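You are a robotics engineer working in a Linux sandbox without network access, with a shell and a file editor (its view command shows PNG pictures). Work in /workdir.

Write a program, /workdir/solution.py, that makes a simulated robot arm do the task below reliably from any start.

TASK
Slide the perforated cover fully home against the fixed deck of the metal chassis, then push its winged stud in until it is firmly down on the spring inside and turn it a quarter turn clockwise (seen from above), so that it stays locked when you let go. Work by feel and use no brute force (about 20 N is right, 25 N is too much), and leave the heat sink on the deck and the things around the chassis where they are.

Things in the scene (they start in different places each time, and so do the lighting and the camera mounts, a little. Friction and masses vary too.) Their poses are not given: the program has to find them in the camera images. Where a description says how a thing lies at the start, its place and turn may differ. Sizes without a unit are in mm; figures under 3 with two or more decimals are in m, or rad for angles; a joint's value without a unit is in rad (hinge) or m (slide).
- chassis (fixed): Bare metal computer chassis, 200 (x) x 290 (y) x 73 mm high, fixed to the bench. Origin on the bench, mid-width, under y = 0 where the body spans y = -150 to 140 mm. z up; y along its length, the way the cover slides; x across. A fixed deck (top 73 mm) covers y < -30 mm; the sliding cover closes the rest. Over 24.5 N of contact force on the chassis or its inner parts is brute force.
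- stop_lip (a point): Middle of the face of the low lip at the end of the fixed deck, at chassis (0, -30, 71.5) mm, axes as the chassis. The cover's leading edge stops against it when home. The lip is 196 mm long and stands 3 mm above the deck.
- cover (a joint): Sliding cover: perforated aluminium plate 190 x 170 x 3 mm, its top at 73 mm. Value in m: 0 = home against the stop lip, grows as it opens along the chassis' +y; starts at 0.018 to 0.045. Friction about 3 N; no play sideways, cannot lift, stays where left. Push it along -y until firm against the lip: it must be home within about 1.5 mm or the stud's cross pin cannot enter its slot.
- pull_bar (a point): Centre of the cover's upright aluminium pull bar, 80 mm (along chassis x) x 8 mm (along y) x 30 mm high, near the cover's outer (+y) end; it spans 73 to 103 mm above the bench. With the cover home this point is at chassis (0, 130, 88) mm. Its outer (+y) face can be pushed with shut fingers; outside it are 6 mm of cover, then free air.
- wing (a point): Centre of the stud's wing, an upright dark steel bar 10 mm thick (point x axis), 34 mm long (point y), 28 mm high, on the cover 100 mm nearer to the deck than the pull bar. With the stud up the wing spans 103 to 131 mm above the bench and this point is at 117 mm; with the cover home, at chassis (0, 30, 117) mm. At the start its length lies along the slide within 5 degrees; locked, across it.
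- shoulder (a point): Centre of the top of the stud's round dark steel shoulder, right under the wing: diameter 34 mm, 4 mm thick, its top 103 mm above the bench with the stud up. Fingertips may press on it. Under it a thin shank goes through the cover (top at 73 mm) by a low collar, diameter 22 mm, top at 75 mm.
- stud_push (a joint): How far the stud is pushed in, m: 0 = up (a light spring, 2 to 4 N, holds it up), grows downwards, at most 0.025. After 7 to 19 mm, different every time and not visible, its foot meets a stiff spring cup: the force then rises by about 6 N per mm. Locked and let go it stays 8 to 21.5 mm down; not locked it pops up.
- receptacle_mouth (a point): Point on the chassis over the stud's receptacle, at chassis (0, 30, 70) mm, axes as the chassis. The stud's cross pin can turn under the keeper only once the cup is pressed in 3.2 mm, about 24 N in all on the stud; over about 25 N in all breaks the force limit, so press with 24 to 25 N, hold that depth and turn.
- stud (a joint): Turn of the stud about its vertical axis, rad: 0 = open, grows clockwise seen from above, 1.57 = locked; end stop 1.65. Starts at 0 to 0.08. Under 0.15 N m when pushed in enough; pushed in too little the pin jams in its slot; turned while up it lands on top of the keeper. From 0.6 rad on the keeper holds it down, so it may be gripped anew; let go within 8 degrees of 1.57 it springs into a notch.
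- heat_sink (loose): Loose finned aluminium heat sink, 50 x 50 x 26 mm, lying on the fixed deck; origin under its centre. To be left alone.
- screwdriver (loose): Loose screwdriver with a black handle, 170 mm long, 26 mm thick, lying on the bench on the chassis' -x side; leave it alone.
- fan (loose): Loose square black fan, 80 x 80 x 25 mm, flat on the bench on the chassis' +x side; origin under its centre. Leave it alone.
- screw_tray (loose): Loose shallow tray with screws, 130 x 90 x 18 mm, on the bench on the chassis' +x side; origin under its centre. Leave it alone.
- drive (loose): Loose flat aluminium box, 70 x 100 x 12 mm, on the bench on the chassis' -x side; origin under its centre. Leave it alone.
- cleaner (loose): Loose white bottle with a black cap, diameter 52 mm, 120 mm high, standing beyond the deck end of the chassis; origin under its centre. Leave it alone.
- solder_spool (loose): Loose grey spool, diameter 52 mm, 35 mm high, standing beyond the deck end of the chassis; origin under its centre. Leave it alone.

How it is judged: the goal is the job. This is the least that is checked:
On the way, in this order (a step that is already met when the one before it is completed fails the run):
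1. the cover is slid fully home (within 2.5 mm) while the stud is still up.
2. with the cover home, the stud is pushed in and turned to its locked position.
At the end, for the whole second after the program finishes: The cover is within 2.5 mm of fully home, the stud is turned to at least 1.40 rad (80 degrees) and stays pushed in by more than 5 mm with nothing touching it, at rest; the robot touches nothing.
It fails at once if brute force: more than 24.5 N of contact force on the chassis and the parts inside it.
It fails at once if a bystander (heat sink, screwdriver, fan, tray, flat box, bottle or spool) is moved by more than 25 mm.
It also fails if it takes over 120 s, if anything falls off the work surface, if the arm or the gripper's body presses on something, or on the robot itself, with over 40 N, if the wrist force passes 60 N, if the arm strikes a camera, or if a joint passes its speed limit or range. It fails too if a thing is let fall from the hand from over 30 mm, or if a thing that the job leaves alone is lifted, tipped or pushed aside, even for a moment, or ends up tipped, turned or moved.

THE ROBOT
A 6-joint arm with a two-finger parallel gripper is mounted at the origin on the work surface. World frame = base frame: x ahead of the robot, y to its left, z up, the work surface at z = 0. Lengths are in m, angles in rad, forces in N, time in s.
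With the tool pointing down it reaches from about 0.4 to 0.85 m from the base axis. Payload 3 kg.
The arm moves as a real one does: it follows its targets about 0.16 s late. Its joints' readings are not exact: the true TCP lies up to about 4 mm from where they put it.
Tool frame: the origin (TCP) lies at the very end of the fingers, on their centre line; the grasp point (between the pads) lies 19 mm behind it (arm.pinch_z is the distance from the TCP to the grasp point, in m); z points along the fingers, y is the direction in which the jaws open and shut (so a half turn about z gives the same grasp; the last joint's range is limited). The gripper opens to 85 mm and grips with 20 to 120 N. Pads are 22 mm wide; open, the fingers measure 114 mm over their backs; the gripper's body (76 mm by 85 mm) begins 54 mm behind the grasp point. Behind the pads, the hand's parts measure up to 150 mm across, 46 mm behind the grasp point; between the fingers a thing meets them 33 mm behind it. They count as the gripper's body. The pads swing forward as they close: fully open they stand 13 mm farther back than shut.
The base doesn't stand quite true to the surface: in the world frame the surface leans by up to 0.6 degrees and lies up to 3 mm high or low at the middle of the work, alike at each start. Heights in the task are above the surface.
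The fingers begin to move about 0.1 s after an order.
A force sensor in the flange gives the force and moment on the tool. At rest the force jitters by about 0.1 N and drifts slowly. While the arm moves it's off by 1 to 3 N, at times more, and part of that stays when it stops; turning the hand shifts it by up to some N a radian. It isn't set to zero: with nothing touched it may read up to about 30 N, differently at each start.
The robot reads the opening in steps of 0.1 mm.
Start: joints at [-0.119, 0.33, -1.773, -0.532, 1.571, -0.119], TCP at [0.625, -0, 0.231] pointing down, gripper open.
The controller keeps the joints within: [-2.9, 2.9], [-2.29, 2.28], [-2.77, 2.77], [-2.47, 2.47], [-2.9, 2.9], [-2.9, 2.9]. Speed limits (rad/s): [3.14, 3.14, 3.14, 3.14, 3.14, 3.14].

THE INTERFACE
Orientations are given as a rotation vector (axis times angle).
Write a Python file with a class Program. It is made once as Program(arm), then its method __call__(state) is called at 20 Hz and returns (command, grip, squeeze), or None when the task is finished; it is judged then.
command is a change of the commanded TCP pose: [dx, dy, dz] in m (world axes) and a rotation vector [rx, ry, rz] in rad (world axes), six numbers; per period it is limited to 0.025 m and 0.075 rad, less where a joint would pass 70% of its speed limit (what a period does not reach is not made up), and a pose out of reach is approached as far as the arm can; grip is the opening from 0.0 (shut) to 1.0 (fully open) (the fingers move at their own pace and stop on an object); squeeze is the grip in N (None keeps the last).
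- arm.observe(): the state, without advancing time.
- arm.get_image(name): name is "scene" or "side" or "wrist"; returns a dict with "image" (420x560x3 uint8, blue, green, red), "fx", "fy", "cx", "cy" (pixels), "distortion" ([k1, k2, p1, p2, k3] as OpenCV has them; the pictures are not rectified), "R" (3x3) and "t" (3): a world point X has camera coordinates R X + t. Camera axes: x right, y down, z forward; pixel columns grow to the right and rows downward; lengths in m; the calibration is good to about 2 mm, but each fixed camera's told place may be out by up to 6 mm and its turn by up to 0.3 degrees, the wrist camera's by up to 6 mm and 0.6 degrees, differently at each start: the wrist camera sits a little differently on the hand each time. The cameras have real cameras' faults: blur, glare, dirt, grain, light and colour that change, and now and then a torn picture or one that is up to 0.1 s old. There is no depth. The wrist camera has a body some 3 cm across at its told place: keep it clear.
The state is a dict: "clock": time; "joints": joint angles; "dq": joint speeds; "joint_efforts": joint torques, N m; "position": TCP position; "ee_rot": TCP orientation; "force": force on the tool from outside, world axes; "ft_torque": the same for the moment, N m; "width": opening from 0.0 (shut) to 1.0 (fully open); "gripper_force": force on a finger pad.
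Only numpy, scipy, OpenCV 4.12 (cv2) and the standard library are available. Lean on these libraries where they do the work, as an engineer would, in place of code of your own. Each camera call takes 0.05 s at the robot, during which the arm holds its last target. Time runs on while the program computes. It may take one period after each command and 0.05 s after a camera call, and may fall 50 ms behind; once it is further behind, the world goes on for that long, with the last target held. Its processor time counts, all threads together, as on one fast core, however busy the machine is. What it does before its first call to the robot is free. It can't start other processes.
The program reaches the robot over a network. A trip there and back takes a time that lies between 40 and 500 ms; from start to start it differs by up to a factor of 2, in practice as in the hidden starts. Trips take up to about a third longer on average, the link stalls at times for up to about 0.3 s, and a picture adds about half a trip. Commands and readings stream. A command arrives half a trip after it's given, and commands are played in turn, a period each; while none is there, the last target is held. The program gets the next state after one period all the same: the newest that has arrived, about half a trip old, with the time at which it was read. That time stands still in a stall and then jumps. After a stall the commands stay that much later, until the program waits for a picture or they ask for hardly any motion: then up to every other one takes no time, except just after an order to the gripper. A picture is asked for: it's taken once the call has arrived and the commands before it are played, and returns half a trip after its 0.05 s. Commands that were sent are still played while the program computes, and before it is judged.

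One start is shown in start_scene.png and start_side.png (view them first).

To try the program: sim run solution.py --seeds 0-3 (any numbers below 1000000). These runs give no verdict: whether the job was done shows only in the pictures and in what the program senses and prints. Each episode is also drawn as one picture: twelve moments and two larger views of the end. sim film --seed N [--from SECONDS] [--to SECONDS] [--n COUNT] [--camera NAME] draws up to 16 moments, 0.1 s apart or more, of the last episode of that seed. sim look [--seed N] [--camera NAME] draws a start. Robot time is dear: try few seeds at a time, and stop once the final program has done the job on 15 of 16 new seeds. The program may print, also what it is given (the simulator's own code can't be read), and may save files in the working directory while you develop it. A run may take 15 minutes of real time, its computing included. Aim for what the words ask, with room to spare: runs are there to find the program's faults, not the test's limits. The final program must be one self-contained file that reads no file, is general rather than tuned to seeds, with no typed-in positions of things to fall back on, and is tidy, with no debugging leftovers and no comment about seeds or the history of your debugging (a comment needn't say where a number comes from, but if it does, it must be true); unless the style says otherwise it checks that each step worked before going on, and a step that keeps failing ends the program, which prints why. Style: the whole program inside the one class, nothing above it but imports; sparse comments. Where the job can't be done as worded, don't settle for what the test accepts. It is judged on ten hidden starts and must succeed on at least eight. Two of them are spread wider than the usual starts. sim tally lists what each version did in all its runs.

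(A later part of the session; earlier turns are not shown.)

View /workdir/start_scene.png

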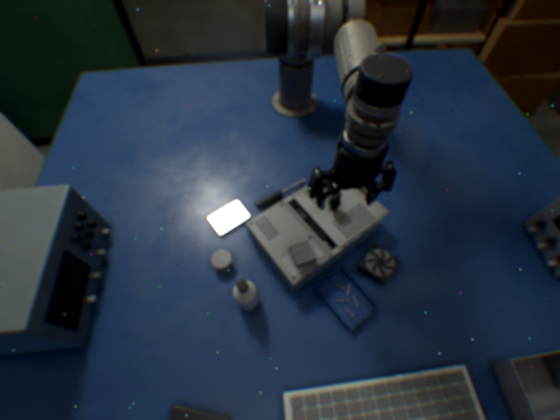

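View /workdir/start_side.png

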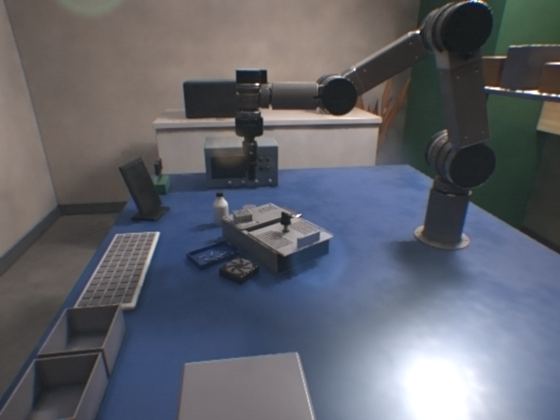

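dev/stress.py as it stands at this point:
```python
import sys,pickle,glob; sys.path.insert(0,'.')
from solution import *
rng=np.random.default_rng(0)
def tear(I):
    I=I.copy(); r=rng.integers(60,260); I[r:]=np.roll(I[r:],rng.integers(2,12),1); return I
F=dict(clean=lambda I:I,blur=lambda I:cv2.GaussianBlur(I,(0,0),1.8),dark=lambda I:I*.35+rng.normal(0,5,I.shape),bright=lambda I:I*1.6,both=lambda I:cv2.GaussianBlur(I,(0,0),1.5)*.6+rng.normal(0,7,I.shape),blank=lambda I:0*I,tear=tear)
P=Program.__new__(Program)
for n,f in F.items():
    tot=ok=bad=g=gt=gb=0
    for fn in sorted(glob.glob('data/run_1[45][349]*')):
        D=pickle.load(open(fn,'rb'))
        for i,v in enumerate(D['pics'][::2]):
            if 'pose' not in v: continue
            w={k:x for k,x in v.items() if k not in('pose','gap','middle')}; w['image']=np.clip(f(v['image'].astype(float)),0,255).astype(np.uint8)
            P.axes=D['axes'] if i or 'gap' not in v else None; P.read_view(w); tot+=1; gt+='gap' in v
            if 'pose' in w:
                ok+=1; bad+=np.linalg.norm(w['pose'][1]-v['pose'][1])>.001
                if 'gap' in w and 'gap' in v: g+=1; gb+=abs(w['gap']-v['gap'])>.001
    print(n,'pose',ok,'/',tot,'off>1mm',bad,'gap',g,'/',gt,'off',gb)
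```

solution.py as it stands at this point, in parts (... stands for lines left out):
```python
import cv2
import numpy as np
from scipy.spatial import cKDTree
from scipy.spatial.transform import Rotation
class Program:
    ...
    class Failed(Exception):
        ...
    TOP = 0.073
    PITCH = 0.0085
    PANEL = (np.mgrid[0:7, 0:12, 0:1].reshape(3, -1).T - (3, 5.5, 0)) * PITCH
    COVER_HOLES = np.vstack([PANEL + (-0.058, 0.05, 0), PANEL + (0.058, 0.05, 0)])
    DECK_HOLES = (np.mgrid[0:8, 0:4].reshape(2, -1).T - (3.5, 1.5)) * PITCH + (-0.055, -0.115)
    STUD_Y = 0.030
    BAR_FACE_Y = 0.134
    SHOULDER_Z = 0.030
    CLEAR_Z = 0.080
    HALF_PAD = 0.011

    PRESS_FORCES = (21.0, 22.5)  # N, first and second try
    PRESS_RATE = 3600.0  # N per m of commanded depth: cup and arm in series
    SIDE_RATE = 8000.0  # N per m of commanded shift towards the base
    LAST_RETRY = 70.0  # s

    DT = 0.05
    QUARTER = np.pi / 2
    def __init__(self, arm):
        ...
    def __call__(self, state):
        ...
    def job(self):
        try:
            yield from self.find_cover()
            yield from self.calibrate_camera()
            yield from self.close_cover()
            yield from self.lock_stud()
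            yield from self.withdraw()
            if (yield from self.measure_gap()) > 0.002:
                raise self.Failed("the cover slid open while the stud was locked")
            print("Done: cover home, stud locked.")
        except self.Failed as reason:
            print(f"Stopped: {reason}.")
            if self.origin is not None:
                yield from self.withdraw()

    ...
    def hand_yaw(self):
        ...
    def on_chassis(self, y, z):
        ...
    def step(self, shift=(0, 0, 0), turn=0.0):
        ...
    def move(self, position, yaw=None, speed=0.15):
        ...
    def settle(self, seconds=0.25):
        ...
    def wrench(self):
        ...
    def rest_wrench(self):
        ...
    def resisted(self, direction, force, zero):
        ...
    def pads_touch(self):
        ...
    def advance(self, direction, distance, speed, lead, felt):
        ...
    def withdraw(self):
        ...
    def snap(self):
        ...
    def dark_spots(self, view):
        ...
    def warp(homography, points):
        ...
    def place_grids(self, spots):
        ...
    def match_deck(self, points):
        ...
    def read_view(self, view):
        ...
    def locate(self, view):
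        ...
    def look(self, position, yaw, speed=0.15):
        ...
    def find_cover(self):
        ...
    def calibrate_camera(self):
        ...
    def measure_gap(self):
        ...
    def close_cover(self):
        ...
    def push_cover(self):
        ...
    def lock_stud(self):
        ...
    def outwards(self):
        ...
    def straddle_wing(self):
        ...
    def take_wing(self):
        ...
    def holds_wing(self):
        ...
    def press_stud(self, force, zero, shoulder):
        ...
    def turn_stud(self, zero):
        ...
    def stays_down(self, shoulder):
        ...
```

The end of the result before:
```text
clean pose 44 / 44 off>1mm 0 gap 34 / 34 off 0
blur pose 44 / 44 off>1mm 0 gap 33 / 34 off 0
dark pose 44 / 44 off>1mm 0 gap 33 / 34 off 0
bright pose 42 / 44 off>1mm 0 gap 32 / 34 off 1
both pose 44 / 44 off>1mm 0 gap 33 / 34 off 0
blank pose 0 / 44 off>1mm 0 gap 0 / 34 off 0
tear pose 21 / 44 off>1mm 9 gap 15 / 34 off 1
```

```bash
cd /workdir; sed -i "s/^for n,f in F.items():/for n,f in [('b',F['bright']),('b2',lambda I:I*2.)]:/; s/gb+=abs(w\['gap'\]-v\['gap'\])>.001/gb=max(gb,abs(w['gap']-v['gap']))/" dev/stress.py; python3 dev/stress.py
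sed -i 's/PRESS_FORCES = (21.0, 22.5)/PRESS_FORCES = (21.3, 22.5)/; s/print("Done: cover home, stud locked.")/print(f"Done: cover home (gap {self.gap * 1000:.1f} mm), stud locked.")/' solution.py; cat solution.py
```

```text
b pose 42 / 44 off>1mm 0 gap 32 / 34 off 0.0011146790428472539
b2 pose 29 / 44 off>1mm 1 gap 22 / 34 off 0.002659605688217284
import cv2
import numpy as np
from scipy.spatial import cKDTree
from scipy.spatial.transform import Rotation


class Program:
    """Slides the cover home and locks its stud. Each step is a generator of TCP commands."""

    class Failed(Exception):
        pass

    # Part geometry in m: chassis axes, cover home, heights from the cover's top.
    TOP = 0.073
    PITCH = 0.0085
    PANEL = (np.mgrid[0:7, 0:12, 0:1].reshape(3, -1).T - (3, 5.5, 0)) * PITCH
    COVER_HOLES = np.vstack([PANEL + (-0.058, 0.05, 0), PANEL + (0.058, 0.05, 0)])
    DECK_HOLES = (np.mgrid[0:8, 0:4].reshape(2, -1).T - (3.5, 1.5)) * PITCH + (-0.055, -0.115)
    STUD_Y = 0.030
    BAR_FACE_Y = 0.134
    SHOULDER_Z = 0.030
    CLEAR_Z = 0.080
    HALF_PAD = 0.011

    PRESS_FORCES = (21.3, 22.5)  # N, first and second try
    PRESS_RATE = 3600.0  # N per m of commanded depth: cup and arm in series
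    SIDE_RATE = 8000.0  # N per m of commanded shift towards the base
    LAST_RETRY = 70.0  # s

    DT = 0.05
    QUARTER = np.pi / 2

    def __init__(self, arm):
        cv2.setNumThreads(1)
        self.arm = arm
        self.state = arm.observe()
        self.target = np.array(self.state["position"])
        self.yaw = self.hand_yaw()
        self.up = np.array([0.0, 0.0, 1.0])
        self.grip, self.squeeze = 1.0, 20.0
        self.delays = []
        self.seat = None
        self.axes = self.origin = self.gap = self.open_yaw = None
        self.steps = self.job()

    def __call__(self, state):
        self.state = state
        command = next(self.steps, None)
        return None if command is None else (command, self.grip, self.squeeze)

    def job(self):
        try:
            yield from self.find_cover()
            yield from self.calibrate_camera()
            yield from self.close_cover()
            yield from self.lock_stud()
            yield from self.withdraw()
            if (yield from self.measure_gap()) > 0.002:
                raise self.Failed("the cover slid open while the stud was locked")
            print(f"Done: cover home (gap {self.gap * 1000:.1f} mm), stud locked.")
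        except self.Failed as reason:
            print(f"Stopped: {reason}.")
            if self.origin is not None:
                yield from self.withdraw()

    # Motion

    def hand_yaw(self):
        x = Rotation.from_rotvec(self.state["ee_rot"]).apply([1, 0, 0])
        return np.arctan2(x[1], x[0])

    def on_chassis(self, y, z):
        return self.origin + self.axes.apply([0, y, z])

    def step(self, shift=(0, 0, 0), turn=0.0):
        self.target = self.target + shift
        self.yaw += turn
        return np.r_[shift, self.up * turn]

    def move(self, position, yaw=None, speed=0.15):
        shift = position - self.target
        turn = 0.0 if yaw is None else yaw - self.yaw
        periods = int(max(np.linalg.norm(shift) / speed, abs(turn) / 0.85) / self.DT) + 3
        for share in np.diff(-np.cos(np.linspace(0, np.pi, periods + 1)) / 2):
            yield self.step(shift * share, turn * share)

    def settle(self, seconds=0.25):
        """Holds still until the readings show the effect of the last command."""
        until = self.state["clock"] + seconds + np.median(self.delays)
        while self.state["clock"] < until + (1.0 if np.abs(self.state["dq"]).max() > 0.01 else 0.0):
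            yield self.step()

    def wrench(self):
        return np.r_[self.state["force"], self.state["ft_torque"]]

    def rest_wrench(self):
        yield from self.settle()
        readings = {}
        while len(readings) < 6:
            readings[self.state["clock"]] = self.wrench()
            yield self.step()
        return np.mean(list(readings.values()), axis=0)

    def resisted(self, direction, force, zero):
        return lambda: (zero - self.wrench())[:3] @ direction > force

    def pads_touch(self):
        return self.state["gripper_force"] > 0.25

    def advance(self, direction, distance, speed, lead, felt):
        """Moves from rest until felt() (true) or for `distance` (false).

        It slows to a creep once the target is `lead` ahead of the arm, which limits overshoot on a slow link.
        """
        start, sent = np.array(self.state["position"]), 0.0
        while sent < distance and not felt():
            room = (self.state["position"] - start) @ direction + lead - sent
            stride = np.clip(room, 0.2 * speed * self.DT, speed * self.DT)
            sent += stride
            yield self.step(direction * stride)
        return felt()

    def withdraw(self):
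        self.grip = max(self.grip, 0.3)
        yield from self.settle(0.0)
        rise = (self.on_chassis(0, self.CLEAR_Z) - self.target) @ self.up
        yield from self.move(self.target + self.up * max(rise, 0.0), speed=0.05)
        self.grip = 1.0

    # Vision

    def snap(self):
        asked = self.state["clock"]
        view = dict(self.arm.get_image("wrist"))
        self.state = self.arm.observe()
        self.delays.append(self.state["clock"] - asked)
        view["K"] = np.array([[view["fx"], 0, view["cx"]], [0, view["fy"], view["cy"]], [0, 0, 1]])
        view["eye"] = -view["R"].T @ view["t"]
        view["hand"] = Rotation.from_rotvec(self.state["ee_rot"])
        view["tcp"] = np.array(self.state["position"])
        if self.seat is None:
            self.seat = Rotation.from_matrix(view["R"]) * view["hand"], view["R"] @ view["tcp"] + view["t"]
        return view

    def dark_spots(self, view):
        """Hole-sized dark spots, as undistorted rays (x/z, y/z)."""
        size = 0.0016 * view["fx"] / (view["eye"][2] - self.TOP)
        grey = cv2.cvtColor(view["image"], cv2.COLOR_BGR2GRAY).astype(np.float32)
        around = cv2.GaussianBlur(grey, (0, 0), 1.5 * size)
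        dip = around - cv2.GaussianBlur(grey, (0, 0), 0.8 * size)
        peaks = (dip == cv2.dilate(dip, np.ones((5, 5)))) & (dip > 0.008 * (around + 20))
        y, x = np.argwhere(peaks[3:-3, 3:-3]).T + 3
        xx = dip[y, x + 1] + dip[y, x - 1] - 2 * dip[y, x]
        yy = dip[y + 1, x] + dip[y - 1, x] - 2 * dip[y, x]
        xy = (dip[y + 1, x + 1] + dip[y - 1, x - 1] - dip[y + 1, x - 1] - dip[y - 1, x + 1]) / 4
        rounded = xx * yy - xy**2 > 0.2 * (xx + yy) ** 2
        if not rounded.any():
            return np.empty((0, 2))
        x, y, xx, yy = x[rounded], y[rounded], xx[rounded], yy[rounded]
        pixels = np.c_[x - (dip[y, x + 1] - dip[y, x - 1]) / (2 * xx), y - (dip[y + 1, x] - dip[y - 1, x]) / (2 * yy)]
        return cv2.undistortPoints(pixels[:, None], view["K"], view["distortion"])[:, 0]

    @staticmethod
    def warp(homography, points):
        return cv2.perspectiveTransform(np.ascontiguousarray(points[None, :, :2]), homography)[0]

    def place_grids(self, spots):
        """Homography that lays the cover's holes on spots in the world plane, or None."""
        tree = cKDTree(spots)
        pairs = tree.query_pairs(1.12 * self.PITCH, output_type="ndarray")
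        links = (spots[pairs[:, 0]] - spots[pairs[:, 1]]) @ (1, 1j) / self.PITCH
        links = links[abs(links) > 0.88]
        if len(links) < 80:
            return None
        links = links[abs(np.angle(links**4 / np.sum(links**4))) < 0.6]
        unit = np.mean(links**4) ** 0.25
        holes = self.COVER_HOLES[:, :2]
        guesses = []
        for way in (unit, 1j * unit):
            turned = holes @ [[way.real, way.imag], [-way.imag, way.real]]
            shifts = (spots[:, None] - turned).reshape(-1, 2)
            votes = cKDTree(shifts).query_ball_point(shifts[::5], 0.002, return_length=True)
            guesses.append((votes.max(), turned + shifts[::5][votes.argmax()]))
        placed = max(guesses, key=lambda guess: guess[0])[1]
        for reach in (0.003, 0.0015, 0.001):
            miss, nearest = tree.query(placed)
            found = miss < reach
            if found.sum() < 50:
                return None
            homography = cv2.findHomography(holes[found], spots[nearest[found]])[0]
            if homography is None:
                return None
            placed = self.warp(homography, holes)
        slips = [homography @ [[1, 0, i * self.PITCH], [0, 1, j * self.PITCH], [0, 0, 1]]
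                 for i in (0, -1, 1) for j in (0, -1, 1)]
        return max(slips, key=lambda slip: np.sum(tree.query(self.warp(slip, holes))[0] < 0.001))

    def match_deck(self, points):
        """Score of the deck's holes among points in cover axes, and the cover's gap (None if unsure)."""
        gaps = np.arange(-0.004, 0.065, 0.001)
        miss, nearest = cKDTree(points).query(self.DECK_HOLES - gaps[:, None, None] * (0, 1))
        scores = np.clip(1 - (miss / 0.0025) ** 2, 0, 1).sum(axis=1)
        best = scores.argmax()
        found = miss[best] < 0.002
        if scores[best] < 12 or found.reshape(8, 4).sum(axis=0).min() < 2:
            return 0.0, None
        return scores[best], np.median((self.DECK_HOLES - points[nearest[best]])[found, 1])

    def read_view(self, view):
        """Adds what the view shows: the cover's rough "middle", its "pose" in the camera, its "gap"."""
        rays = self.dark_spots(view)
        sights = np.c_[rays, np.ones(len(rays))] @ view["R"]
        spots = (view["eye"] + sights * (self.TOP - view["eye"][2]) / sights[:, 2:])[:, :2]
        homography = self.place_grids(spots)
        if homography is None:
            return
        holes = self.COVER_HOLES[:, :2]
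        placed = self.warp(homography, holes)
        view["middle"] = placed.mean(axis=0)
        local = self.warp(np.linalg.inv(homography), spots)
        # The cover's holes look the same after a half turn; the deck's holes tell which end is which.
        flipped = 2 * holes.mean(axis=0) - local
        if self.axes is None:
            local = max(local, flipped, key=lambda points: self.match_deck(points)[0])
        elif (placed[1] - placed[0]) @ self.axes.apply([0, 1, 0])[:2] < 0:
            local = flipped
        miss, nearest = cKDTree(local).query(holes)
        found = miss < 0.0006
        grids = found.reshape(2, 7, 12)
        if grids.sum(axis=(0, 1)).min() < 3 or grids.sum(axis=(1, 2)).min() < 20:
            return
        _, turn, place = cv2.solvePnP(self.COVER_HOLES[found], rays[nearest[found]], np.eye(3), None)
        view["pose"] = Rotation.from_rotvec(turn.ravel()), place.ravel()
        gap = self.match_deck(local)[1]
        if gap is not None:
            view["gap"] = gap

    def locate(self, view):
        """Updates the chassis pose from a view."""
        (turn, place), (hand, tcp) = view["pose"], self.seat
        camera = view["hand"] * hand.inv()
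        self.gap = view.get("gap", self.gap)
        self.axes = camera * turn
        self.origin = view["tcp"] + camera.apply(place - tcp) - self.axes.apply([0, self.gap, 0])

    def look(self, position, yaw, speed=0.15):
        """Moves, comes to rest and takes pictures until two in a row agree."""
        yield from self.move(position, yaw, speed)
        for _ in range(12):
            yield self.step()
        places = []
        for _ in range(4):
            view = self.snap()
            self.read_view(view)
            places.append(view["pose"][1] if "pose" in view else np.zeros(3))
            if len(places) > 1 and np.linalg.norm(places[-1] - places[-2]) < 0.001:
                break
        if "gap" in view or "pose" in view and self.gap is not None:
            self.locate(view)
        return view

    def find_cover(self):
        above = self.target + (-0.04, 0, 0.11)
        for dx, dy, yaw in ((0, 0, 0), (-0.03, 0.13, 0), (-0.03, -0.13, 0), (0.1, 0, 0.8), (-0.06, 0, -0.8)):
            view = yield from self.look(above + (dx, dy, 0), yaw)
            if "middle" in view:
                for turn in (0, self.QUARTER):
                    if self.axes is None:
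                        yield from self.look(np.r_[view["middle"], above[2] - 0.05], turn)
            if self.axes is not None:
                # Of the two yaws that grip the open wing, take one that leaves the last joint room to turn.
                along = self.axes.apply([0, 1, 0])
                lowest = np.arctan2(self.origin[1], self.origin[0]) - 0.65
                self.open_yaw = lowest + (np.arctan2(along[1], along[0]) - lowest) % np.pi
                return
        raise self.Failed("the cover was not found")

    def calibrate_camera(self):
        """Finds the hand's axis in the camera by turning about it, then stands it square to the cover."""
        for y, z in ((0.03, 0.15), (0.06, 0.19), (0.04, 0.11)):
            position = self.on_chassis(y + self.gap, z)
            first = yield from self.look(position, self.open_yaw - self.QUARTER)
            second = yield from self.look(position, self.open_yaw)
            if "pose" not in first or "pose" not in second:
                continue
            hand, tcp = self.seat
            swing = second["pose"][0] * first["pose"][0].inv()
            axis = swing.as_rotvec() / swing.magnitude()
            drift = swing.apply(tcp - first["pose"][1]) + second["pose"][1] - tcp
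            offset = np.linalg.lstsq(np.eye(3) - swing.as_matrix(), drift, rcond=0.01)[0]
            lean = np.cross(hand.apply([0, 0, 1]), axis)
            if np.linalg.norm(offset) < 0.016 and np.linalg.norm(lean) < 0.03:
                self.seat = Rotation.from_rotvec(lean) * hand, tcp + offset
                self.locate(second)
                normal = self.axes.apply([0, 0, 1])
                yield np.r_[0, 0, 0, np.cross(self.up, normal)]
                self.up = normal
                return
        raise self.Failed("the wrist camera could not be calibrated on the cover")

    def measure_gap(self):
        for y, z, turn in ((0.01, 0.17, 0), (0, 0.19, self.QUARTER), (0, 0.24, 0.8), (-0.01, 0.24, 0)):
            if "gap" in (yield from self.look(self.on_chassis(y, z), self.open_yaw - turn)):
                return self.gap
        raise self.Failed("the cover's gap could not be seen")

    # Cover

    def close_cover(self):
        for _ in range(3):
            yield from self.push_cover()
            if (yield from self.measure_gap()) < 0.001:
                return
        raise self.Failed(f"the cover stays {self.gap * 1000:.1f} mm open")

    def push_cover(self):
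        inwards = self.axes.apply([0, -1, 0])
        home = self.BAR_FACE_Y + self.HALF_PAD
        travel = self.gap + 0.010
        self.grip = 0.0
        yield from self.move(self.on_chassis(home + travel, self.CLEAR_Z), self.open_yaw)
        yield from self.move(self.on_chassis(home + travel, 0.015), speed=0.07)
        zero = yield from self.rest_wrench()
        yield from self.advance(inwards, travel - 0.003, 0.012, 0.008, self.resisted(inwards, 10, zero))
        yield from self.settle()
        yield from self.advance(inwards, 0.008, 0.0008, 0.0007, self.resisted(inwards, 7, zero))
        yield from self.settle()
        yield from self.move(self.target - inwards * 0.01, speed=0.02)
        yield from self.move(self.target + self.up * self.CLEAR_Z)
        self.grip = 1.0

    # Stud

    def lock_stud(self):
        for force in self.PRESS_FORCES:
            yield from self.straddle_wing()
            start_yaw = self.yaw
            zero = yield from self.rest_wrench()
            shoulder = yield from self.take_wing()
            if not (yield from self.press_stud(force, zero, shoulder)):
                fault = "the stud did not come down firmly on its spring"
            elif not (yield from self.turn_stud(zero)):
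                fault = "the stud jams when turned"
            elif not (yield from self.stays_down(shoulder)):
                fault = "the stud pops up when let go"
            else:
                return
            if self.state["clock"] > self.LAST_RETRY:
                break
            self.grip = 0.0
            yield from self.settle()
            yield from self.move(self.target, start_yaw)
            yield from self.withdraw()
        raise self.Failed(fault)

    def outwards(self):
        base = self.state["joints"][0]
        return np.array([np.cos(base), np.sin(base), 0.0])

    def straddle_wing(self):
        """Centres the loose fingers on the wing, above the shoulder."""
        self.grip = 0.5
        y, yaw = self.STUD_Y + self.gap, self.open_yaw - 0.03
        # The base joint sticks on small corrections, so each approach takes a run-up from the same side.
        run_up = 0.008 * np.cross(self.outwards(), self.up)
        yield from self.move(self.on_chassis(y, self.CLEAR_Z) + run_up, yaw, speed=0.1)
        yield from self.look(self.on_chassis(y, self.SHOULDER_Z + 0.02), yaw, speed=0.03)
        goal = self.target + self.on_chassis(y, self.SHOULDER_Z + 0.009) - self.state["position"]
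        yield from self.move((self.target + goal) / 2 + run_up, speed=0.012)
        yield from self.move(goal, speed=0.01)
        yield from self.settle(0.0)
        self.grip = 0.19

    def take_wing(self):
        """Sets the fingertips on the shoulder and grips; returns the target at which they met it."""
        if not (yield from self.advance(-self.up, 0.022, 0.004, 0.003, self.pads_touch)):
            raise self.Failed("the stud's shoulder was not felt")
        shoulder = self.target + self.up * ((self.state["position"] - self.target) @ self.up)
        self.grip = 0.0
        yield from self.settle(0.5)
        if not self.holds_wing():
            raise self.Failed("the wing is not between the fingers")
        return shoulder

    def holds_wing(self):
        return 0.008 < self.state["width"] * 0.085 < 0.012

    def press_stud(self, force, zero, shoulder):
        """Nears the force from below in steps read at rest: joint friction allows no fine way back."""
        yield from self.advance(-self.up, 0.022, 0.002, 0.0015, self.resisted(-self.up, 5.5, zero))
        while True:
            load = ((yield from self.rest_wrench()) - zero)[:3]
            missing = force - load @ self.up
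            if missing < 1.3:
                return True
            if (shoulder - self.target) @ self.up > 0.028:
                return False
            # Under load the arm flexes outwards: draw it in, and shed side force before the last step.
            relief = 0.0
            if missing > 7.5:
                missing = min(missing - 4.5, 7.0)
                relief = np.clip(-load @ self.outwards() / self.SIDE_RATE, 0, 0.0008)
            depth = missing / self.PRESS_RATE
            shift = self.up * (depth + 0.7 * relief) + self.outwards() * (0.28 * depth + relief)
            yield from self.move(self.target - shift, speed=0.002)

    def turn_stud(self, zero):
        while (turned := self.open_yaw - self.yaw) < self.QUARTER:
            if (self.wrench() - zero)[3:] @ self.up > 0.3:
                return False
            yield self.step(turn=-(0.25 if turned < 0.6 or turned > 1.45 else 0.4) * self.DT)
        yield from self.settle()
        return self.holds_wing()

    def stays_down(self, shoulder):
        """Loosens the grip and rises most of the way; a stud that is not locked follows the fingertips."""
        self.grip = 0.2
        yield from self.move(shoulder - self.up * 0.0035, speed=0.005)
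        self.grip = 0.28
        yield from self.settle(0.5)
        return not self.pads_touch()
```

```bash
cd /workdir; sim run solution.py --seeds 100-103
```

```text
seed 100: ran (75.01 s, 0.42 s of it while the program computed)
  peaks (forces smoothed over 0.04 s; joint_speed as a share of its limit): {'wrist_N': 21.62, 'joint_speed': 0.4}
  printed:
    Done: cover home (gap -0.2 mm), stud locked.
seed 101: ran (75.88 s, 0.65 s of it while the program computed)
  peaks (forces smoothed over 0.04 s; joint_speed as a share of its limit): {'wrist_N': 20.94, 'joint_speed': 0.4}
  printed:
    Done: cover home (gap 0.0 mm), stud locked.
seed 102: ran (69.03 s, 0.45 s of it while the program computed)
  peaks (forces smoothed over 0.04 s; joint_speed as a share of its limit): {'wrist_N': 21.6, 'joint_speed': 0.4}
  printed:
    Done: cover home (gap 0.0 mm), stud locked.
seed 103: ran (65.62 s, 0.52 s of it while the program computed)
  peaks (forces smoothed over 0.04 s; joint_speed as a share of its limit): {'wrist_N': 20.19, 'joint_speed': 0.4}
  printed:
    Done: cover home (gap -0.2 mm), stud locked.
seed 100 drawn, picture: /workdir/pics/film_17_100.png
seed 101 drawn, picture: /workdir/pics/film_17_101.png
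seed 102 drawn, picture: /workdir/pics/film_17_102.png
seed 103 drawn, picture: /workdir/pics/film_17_103.png
4 run
```

```bash
cd /workdir; sim run solution.py --seeds 104-107
```

```text
seed 104: ran (65.6 s, 0.54 s of it while the program computed)
  peaks (forces smoothed over 0.04 s; joint_speed as a share of its limit): {'wrist_N': 20.76, 'joint_speed': 0.4}
  printed:
    Done: cover home (gap -0.0 mm), stud locked.
seed 105: ran (67.77 s, 0.52 s of it while the program computed)
  peaks (forces smoothed over 0.04 s; joint_speed as a share of its limit): {'wrist_N': 21.13, 'joint_speed': 0.4}
  printed:
    Done: cover home (gap -0.3 mm), stud locked.
seed 106: ran (67.88 s, 0.52 s of it while the program computed)
  peaks (forces smoothed over 0.04 s; joint_speed as a share of its limit): {'wrist_N': 21.43, 'joint_speed': 0.4}
  printed:
    Done: cover home (gap 0.0 mm), stud locked.
seed 107: ran (61.79 s, 0.75 s of it while the program computed)
  peaks (forces smoothed over 0.04 s; joint_speed as a share of its limit): {'wrist_N': 22.03, 'joint_speed': 0.4}
  printed:
    Done: cover home (gap -0.3 mm), stud locked.
seed 104 drawn, picture: /workdir/pics/film_21_104.png
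seed 105 drawn, picture: /workdir/pics/film_21_105.png
seed 106 drawn, picture: /workdir/pics/film_21_106.png
seed 107 drawn, picture: /workdir/pics/film_21_107.png
4 run
```

```bash
cd /workdir; cat > dev/ends.py <<'E'
import cv2,glob,sys,numpy as np
T=[]
for s in range(int(sys.argv[1]),int(sys.argv[1])+8):
    I=cv2.imread(glob.glob(f'pics/film_*_{s}.png')[0])
    T.append(np.hstack([I[675:1125,:600],np.vstack([I[:225,:300],I[450:675,900:]])]))
cv2.imwrite('m.png',np.vstack([np.hstack(T[i:i+2]) for i in range(0,8,2)]))
E
python3 dev/ends.py 100
```

View /workdir/m.png

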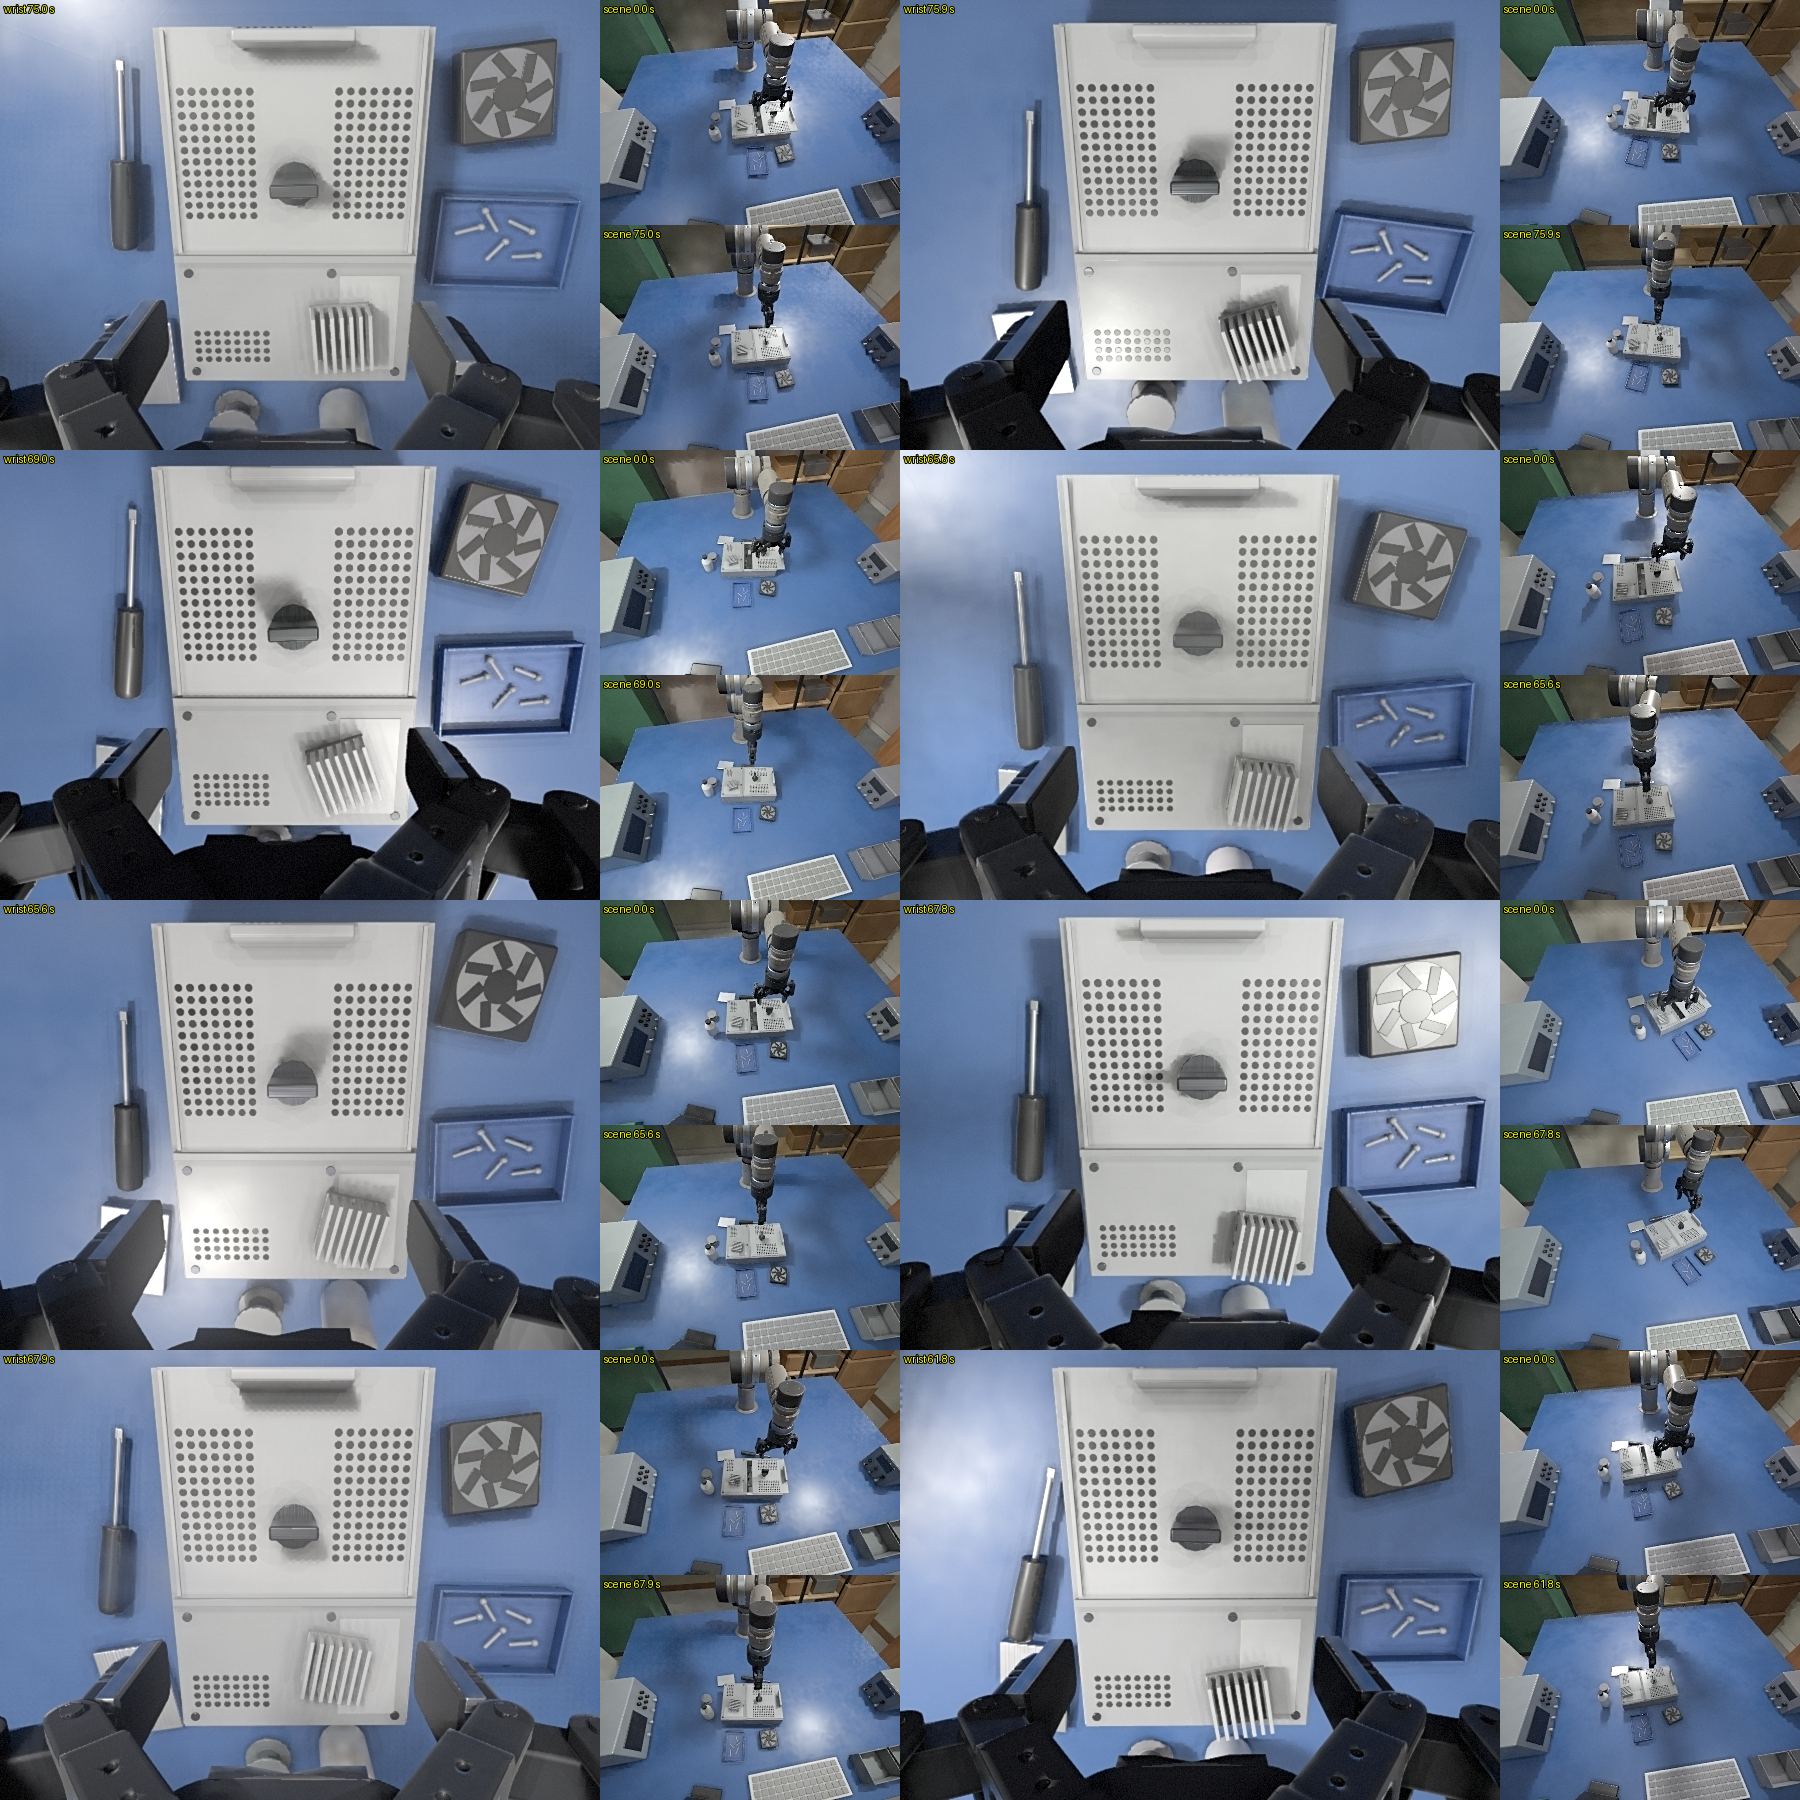

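```bash
cd /workdir; sim run solution.py --seeds 108-111 | grep -v drawn; sim run solution.py --seeds 112-115 | grep -v drawn; python3 dev/ends.py 108; sim tally
```

View /workdir/m.png

```text
seed 108: ran (68.61 s, 0.3 s of it while the program computed)
  peaks (forces smoothed over 0.04 s; joint_speed as a share of its limit): {'wrist_N': 23.04, 'joint_speed': 0.4}
  printed:
    Done: cover home (gap -0.5 mm), stud locked.
seed 109: ran (85.91 s, 0.78 s of it while the program computed)
  peaks (forces smoothed over 0.04 s; joint_speed as a share of its limit): {'wrist_N': 21.13, 'joint_speed': 0.4}
  printed:
    Done: cover home (gap -0.4 mm), stud locked.
seed 110: ran (70.41 s, 0.3 s of it while the program computed)
  peaks (forces smoothed over 0.04 s; joint_speed as a share of its limit): {'wrist_N': 20.93, 'joint_speed': 0.4}
  printed:
    Done: cover home (gap -0.4 mm), stud locked.
seed 111: ran (65.91 s, 0.5 s of it while the program computed)
  peaks (forces smoothed over 0.04 s; joint_speed as a share of its limit): {'wrist_N': 22.45, 'joint_speed': 0.4}
  printed:
    Done: cover home (gap 0.1 mm), stud locked.
4 run
seed 112: ran (99.67 s, 0.43 s of it while the program computed)
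  peaks (forces smoothed over 0.04 s; joint_speed as a share of its limit): {'wrist_N': 33.18, 'joint_speed': 0.4}
  printed:
    Stopped: the stud pops up when let go.
seed 113: ran (72.1 s, 0.83 s of it while the program computed)
  peaks (forces smoothed over 0.04 s; joint_speed as a share of its limit): {'wrist_N': 23.0, 'joint_speed': 0.4}
  printed:
    Done: cover home (gap -0.1 mm), stud locked.
seed 114: ran (66.73 s, 0.6 s of it while the program computed)
  peaks (forces smoothed over 0.04 s; joint_speed as a share of its limit): {'wrist_N': 20.86, 'joint_speed': 0.4}
  printed:
    Done: cover home (gap -0.1 mm), stud locked.
seed 115: ran (59.18 s, 0.53 s of it while the program computed)
  peaks (forces smoothed over 0.04 s; joint_speed as a share of its limit): {'wrist_N': 21.1, 'joint_speed': 0.4}
  printed:
    Done: cover home (gap -0.4 mm), stud locked.
4 run
version 1, dev/survey.py: 2 runs, on seeds 0-1; peak wrist force 1 N, highest fall 0 mm, largest shift of a thing to be left alone 0 mm
version 2, dev/logged.py: 1 runs, on seeds 2; peak wrist force 27 N, highest fall 0 mm, largest shift of a thing to be left alone 0 mm
version 3, dev/e.py: 2 runs, on seeds 3-4; peak wrist force 24 N, highest fall 0 mm, largest shift of a thing to be left alone 0 mm
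version 4, dev/logged.py: 4 runs, on seeds 0-1,5-6; peak wrist force 25 N, highest fall 0 mm, largest shift of a thing to be left alone 0 mm
version 5, dev/logged.py: 4 runs, on seeds 0-1,7-8; peak wrist force 22 N, highest fall 0 mm, largest shift of a thing to be left alone 0 mm
version 6, solution.py as it stands: 16 runs, on seeds 100-115; peak wrist force 33 N, highest fall 0 mm, largest shift of a thing to be left alone 0 mm
```

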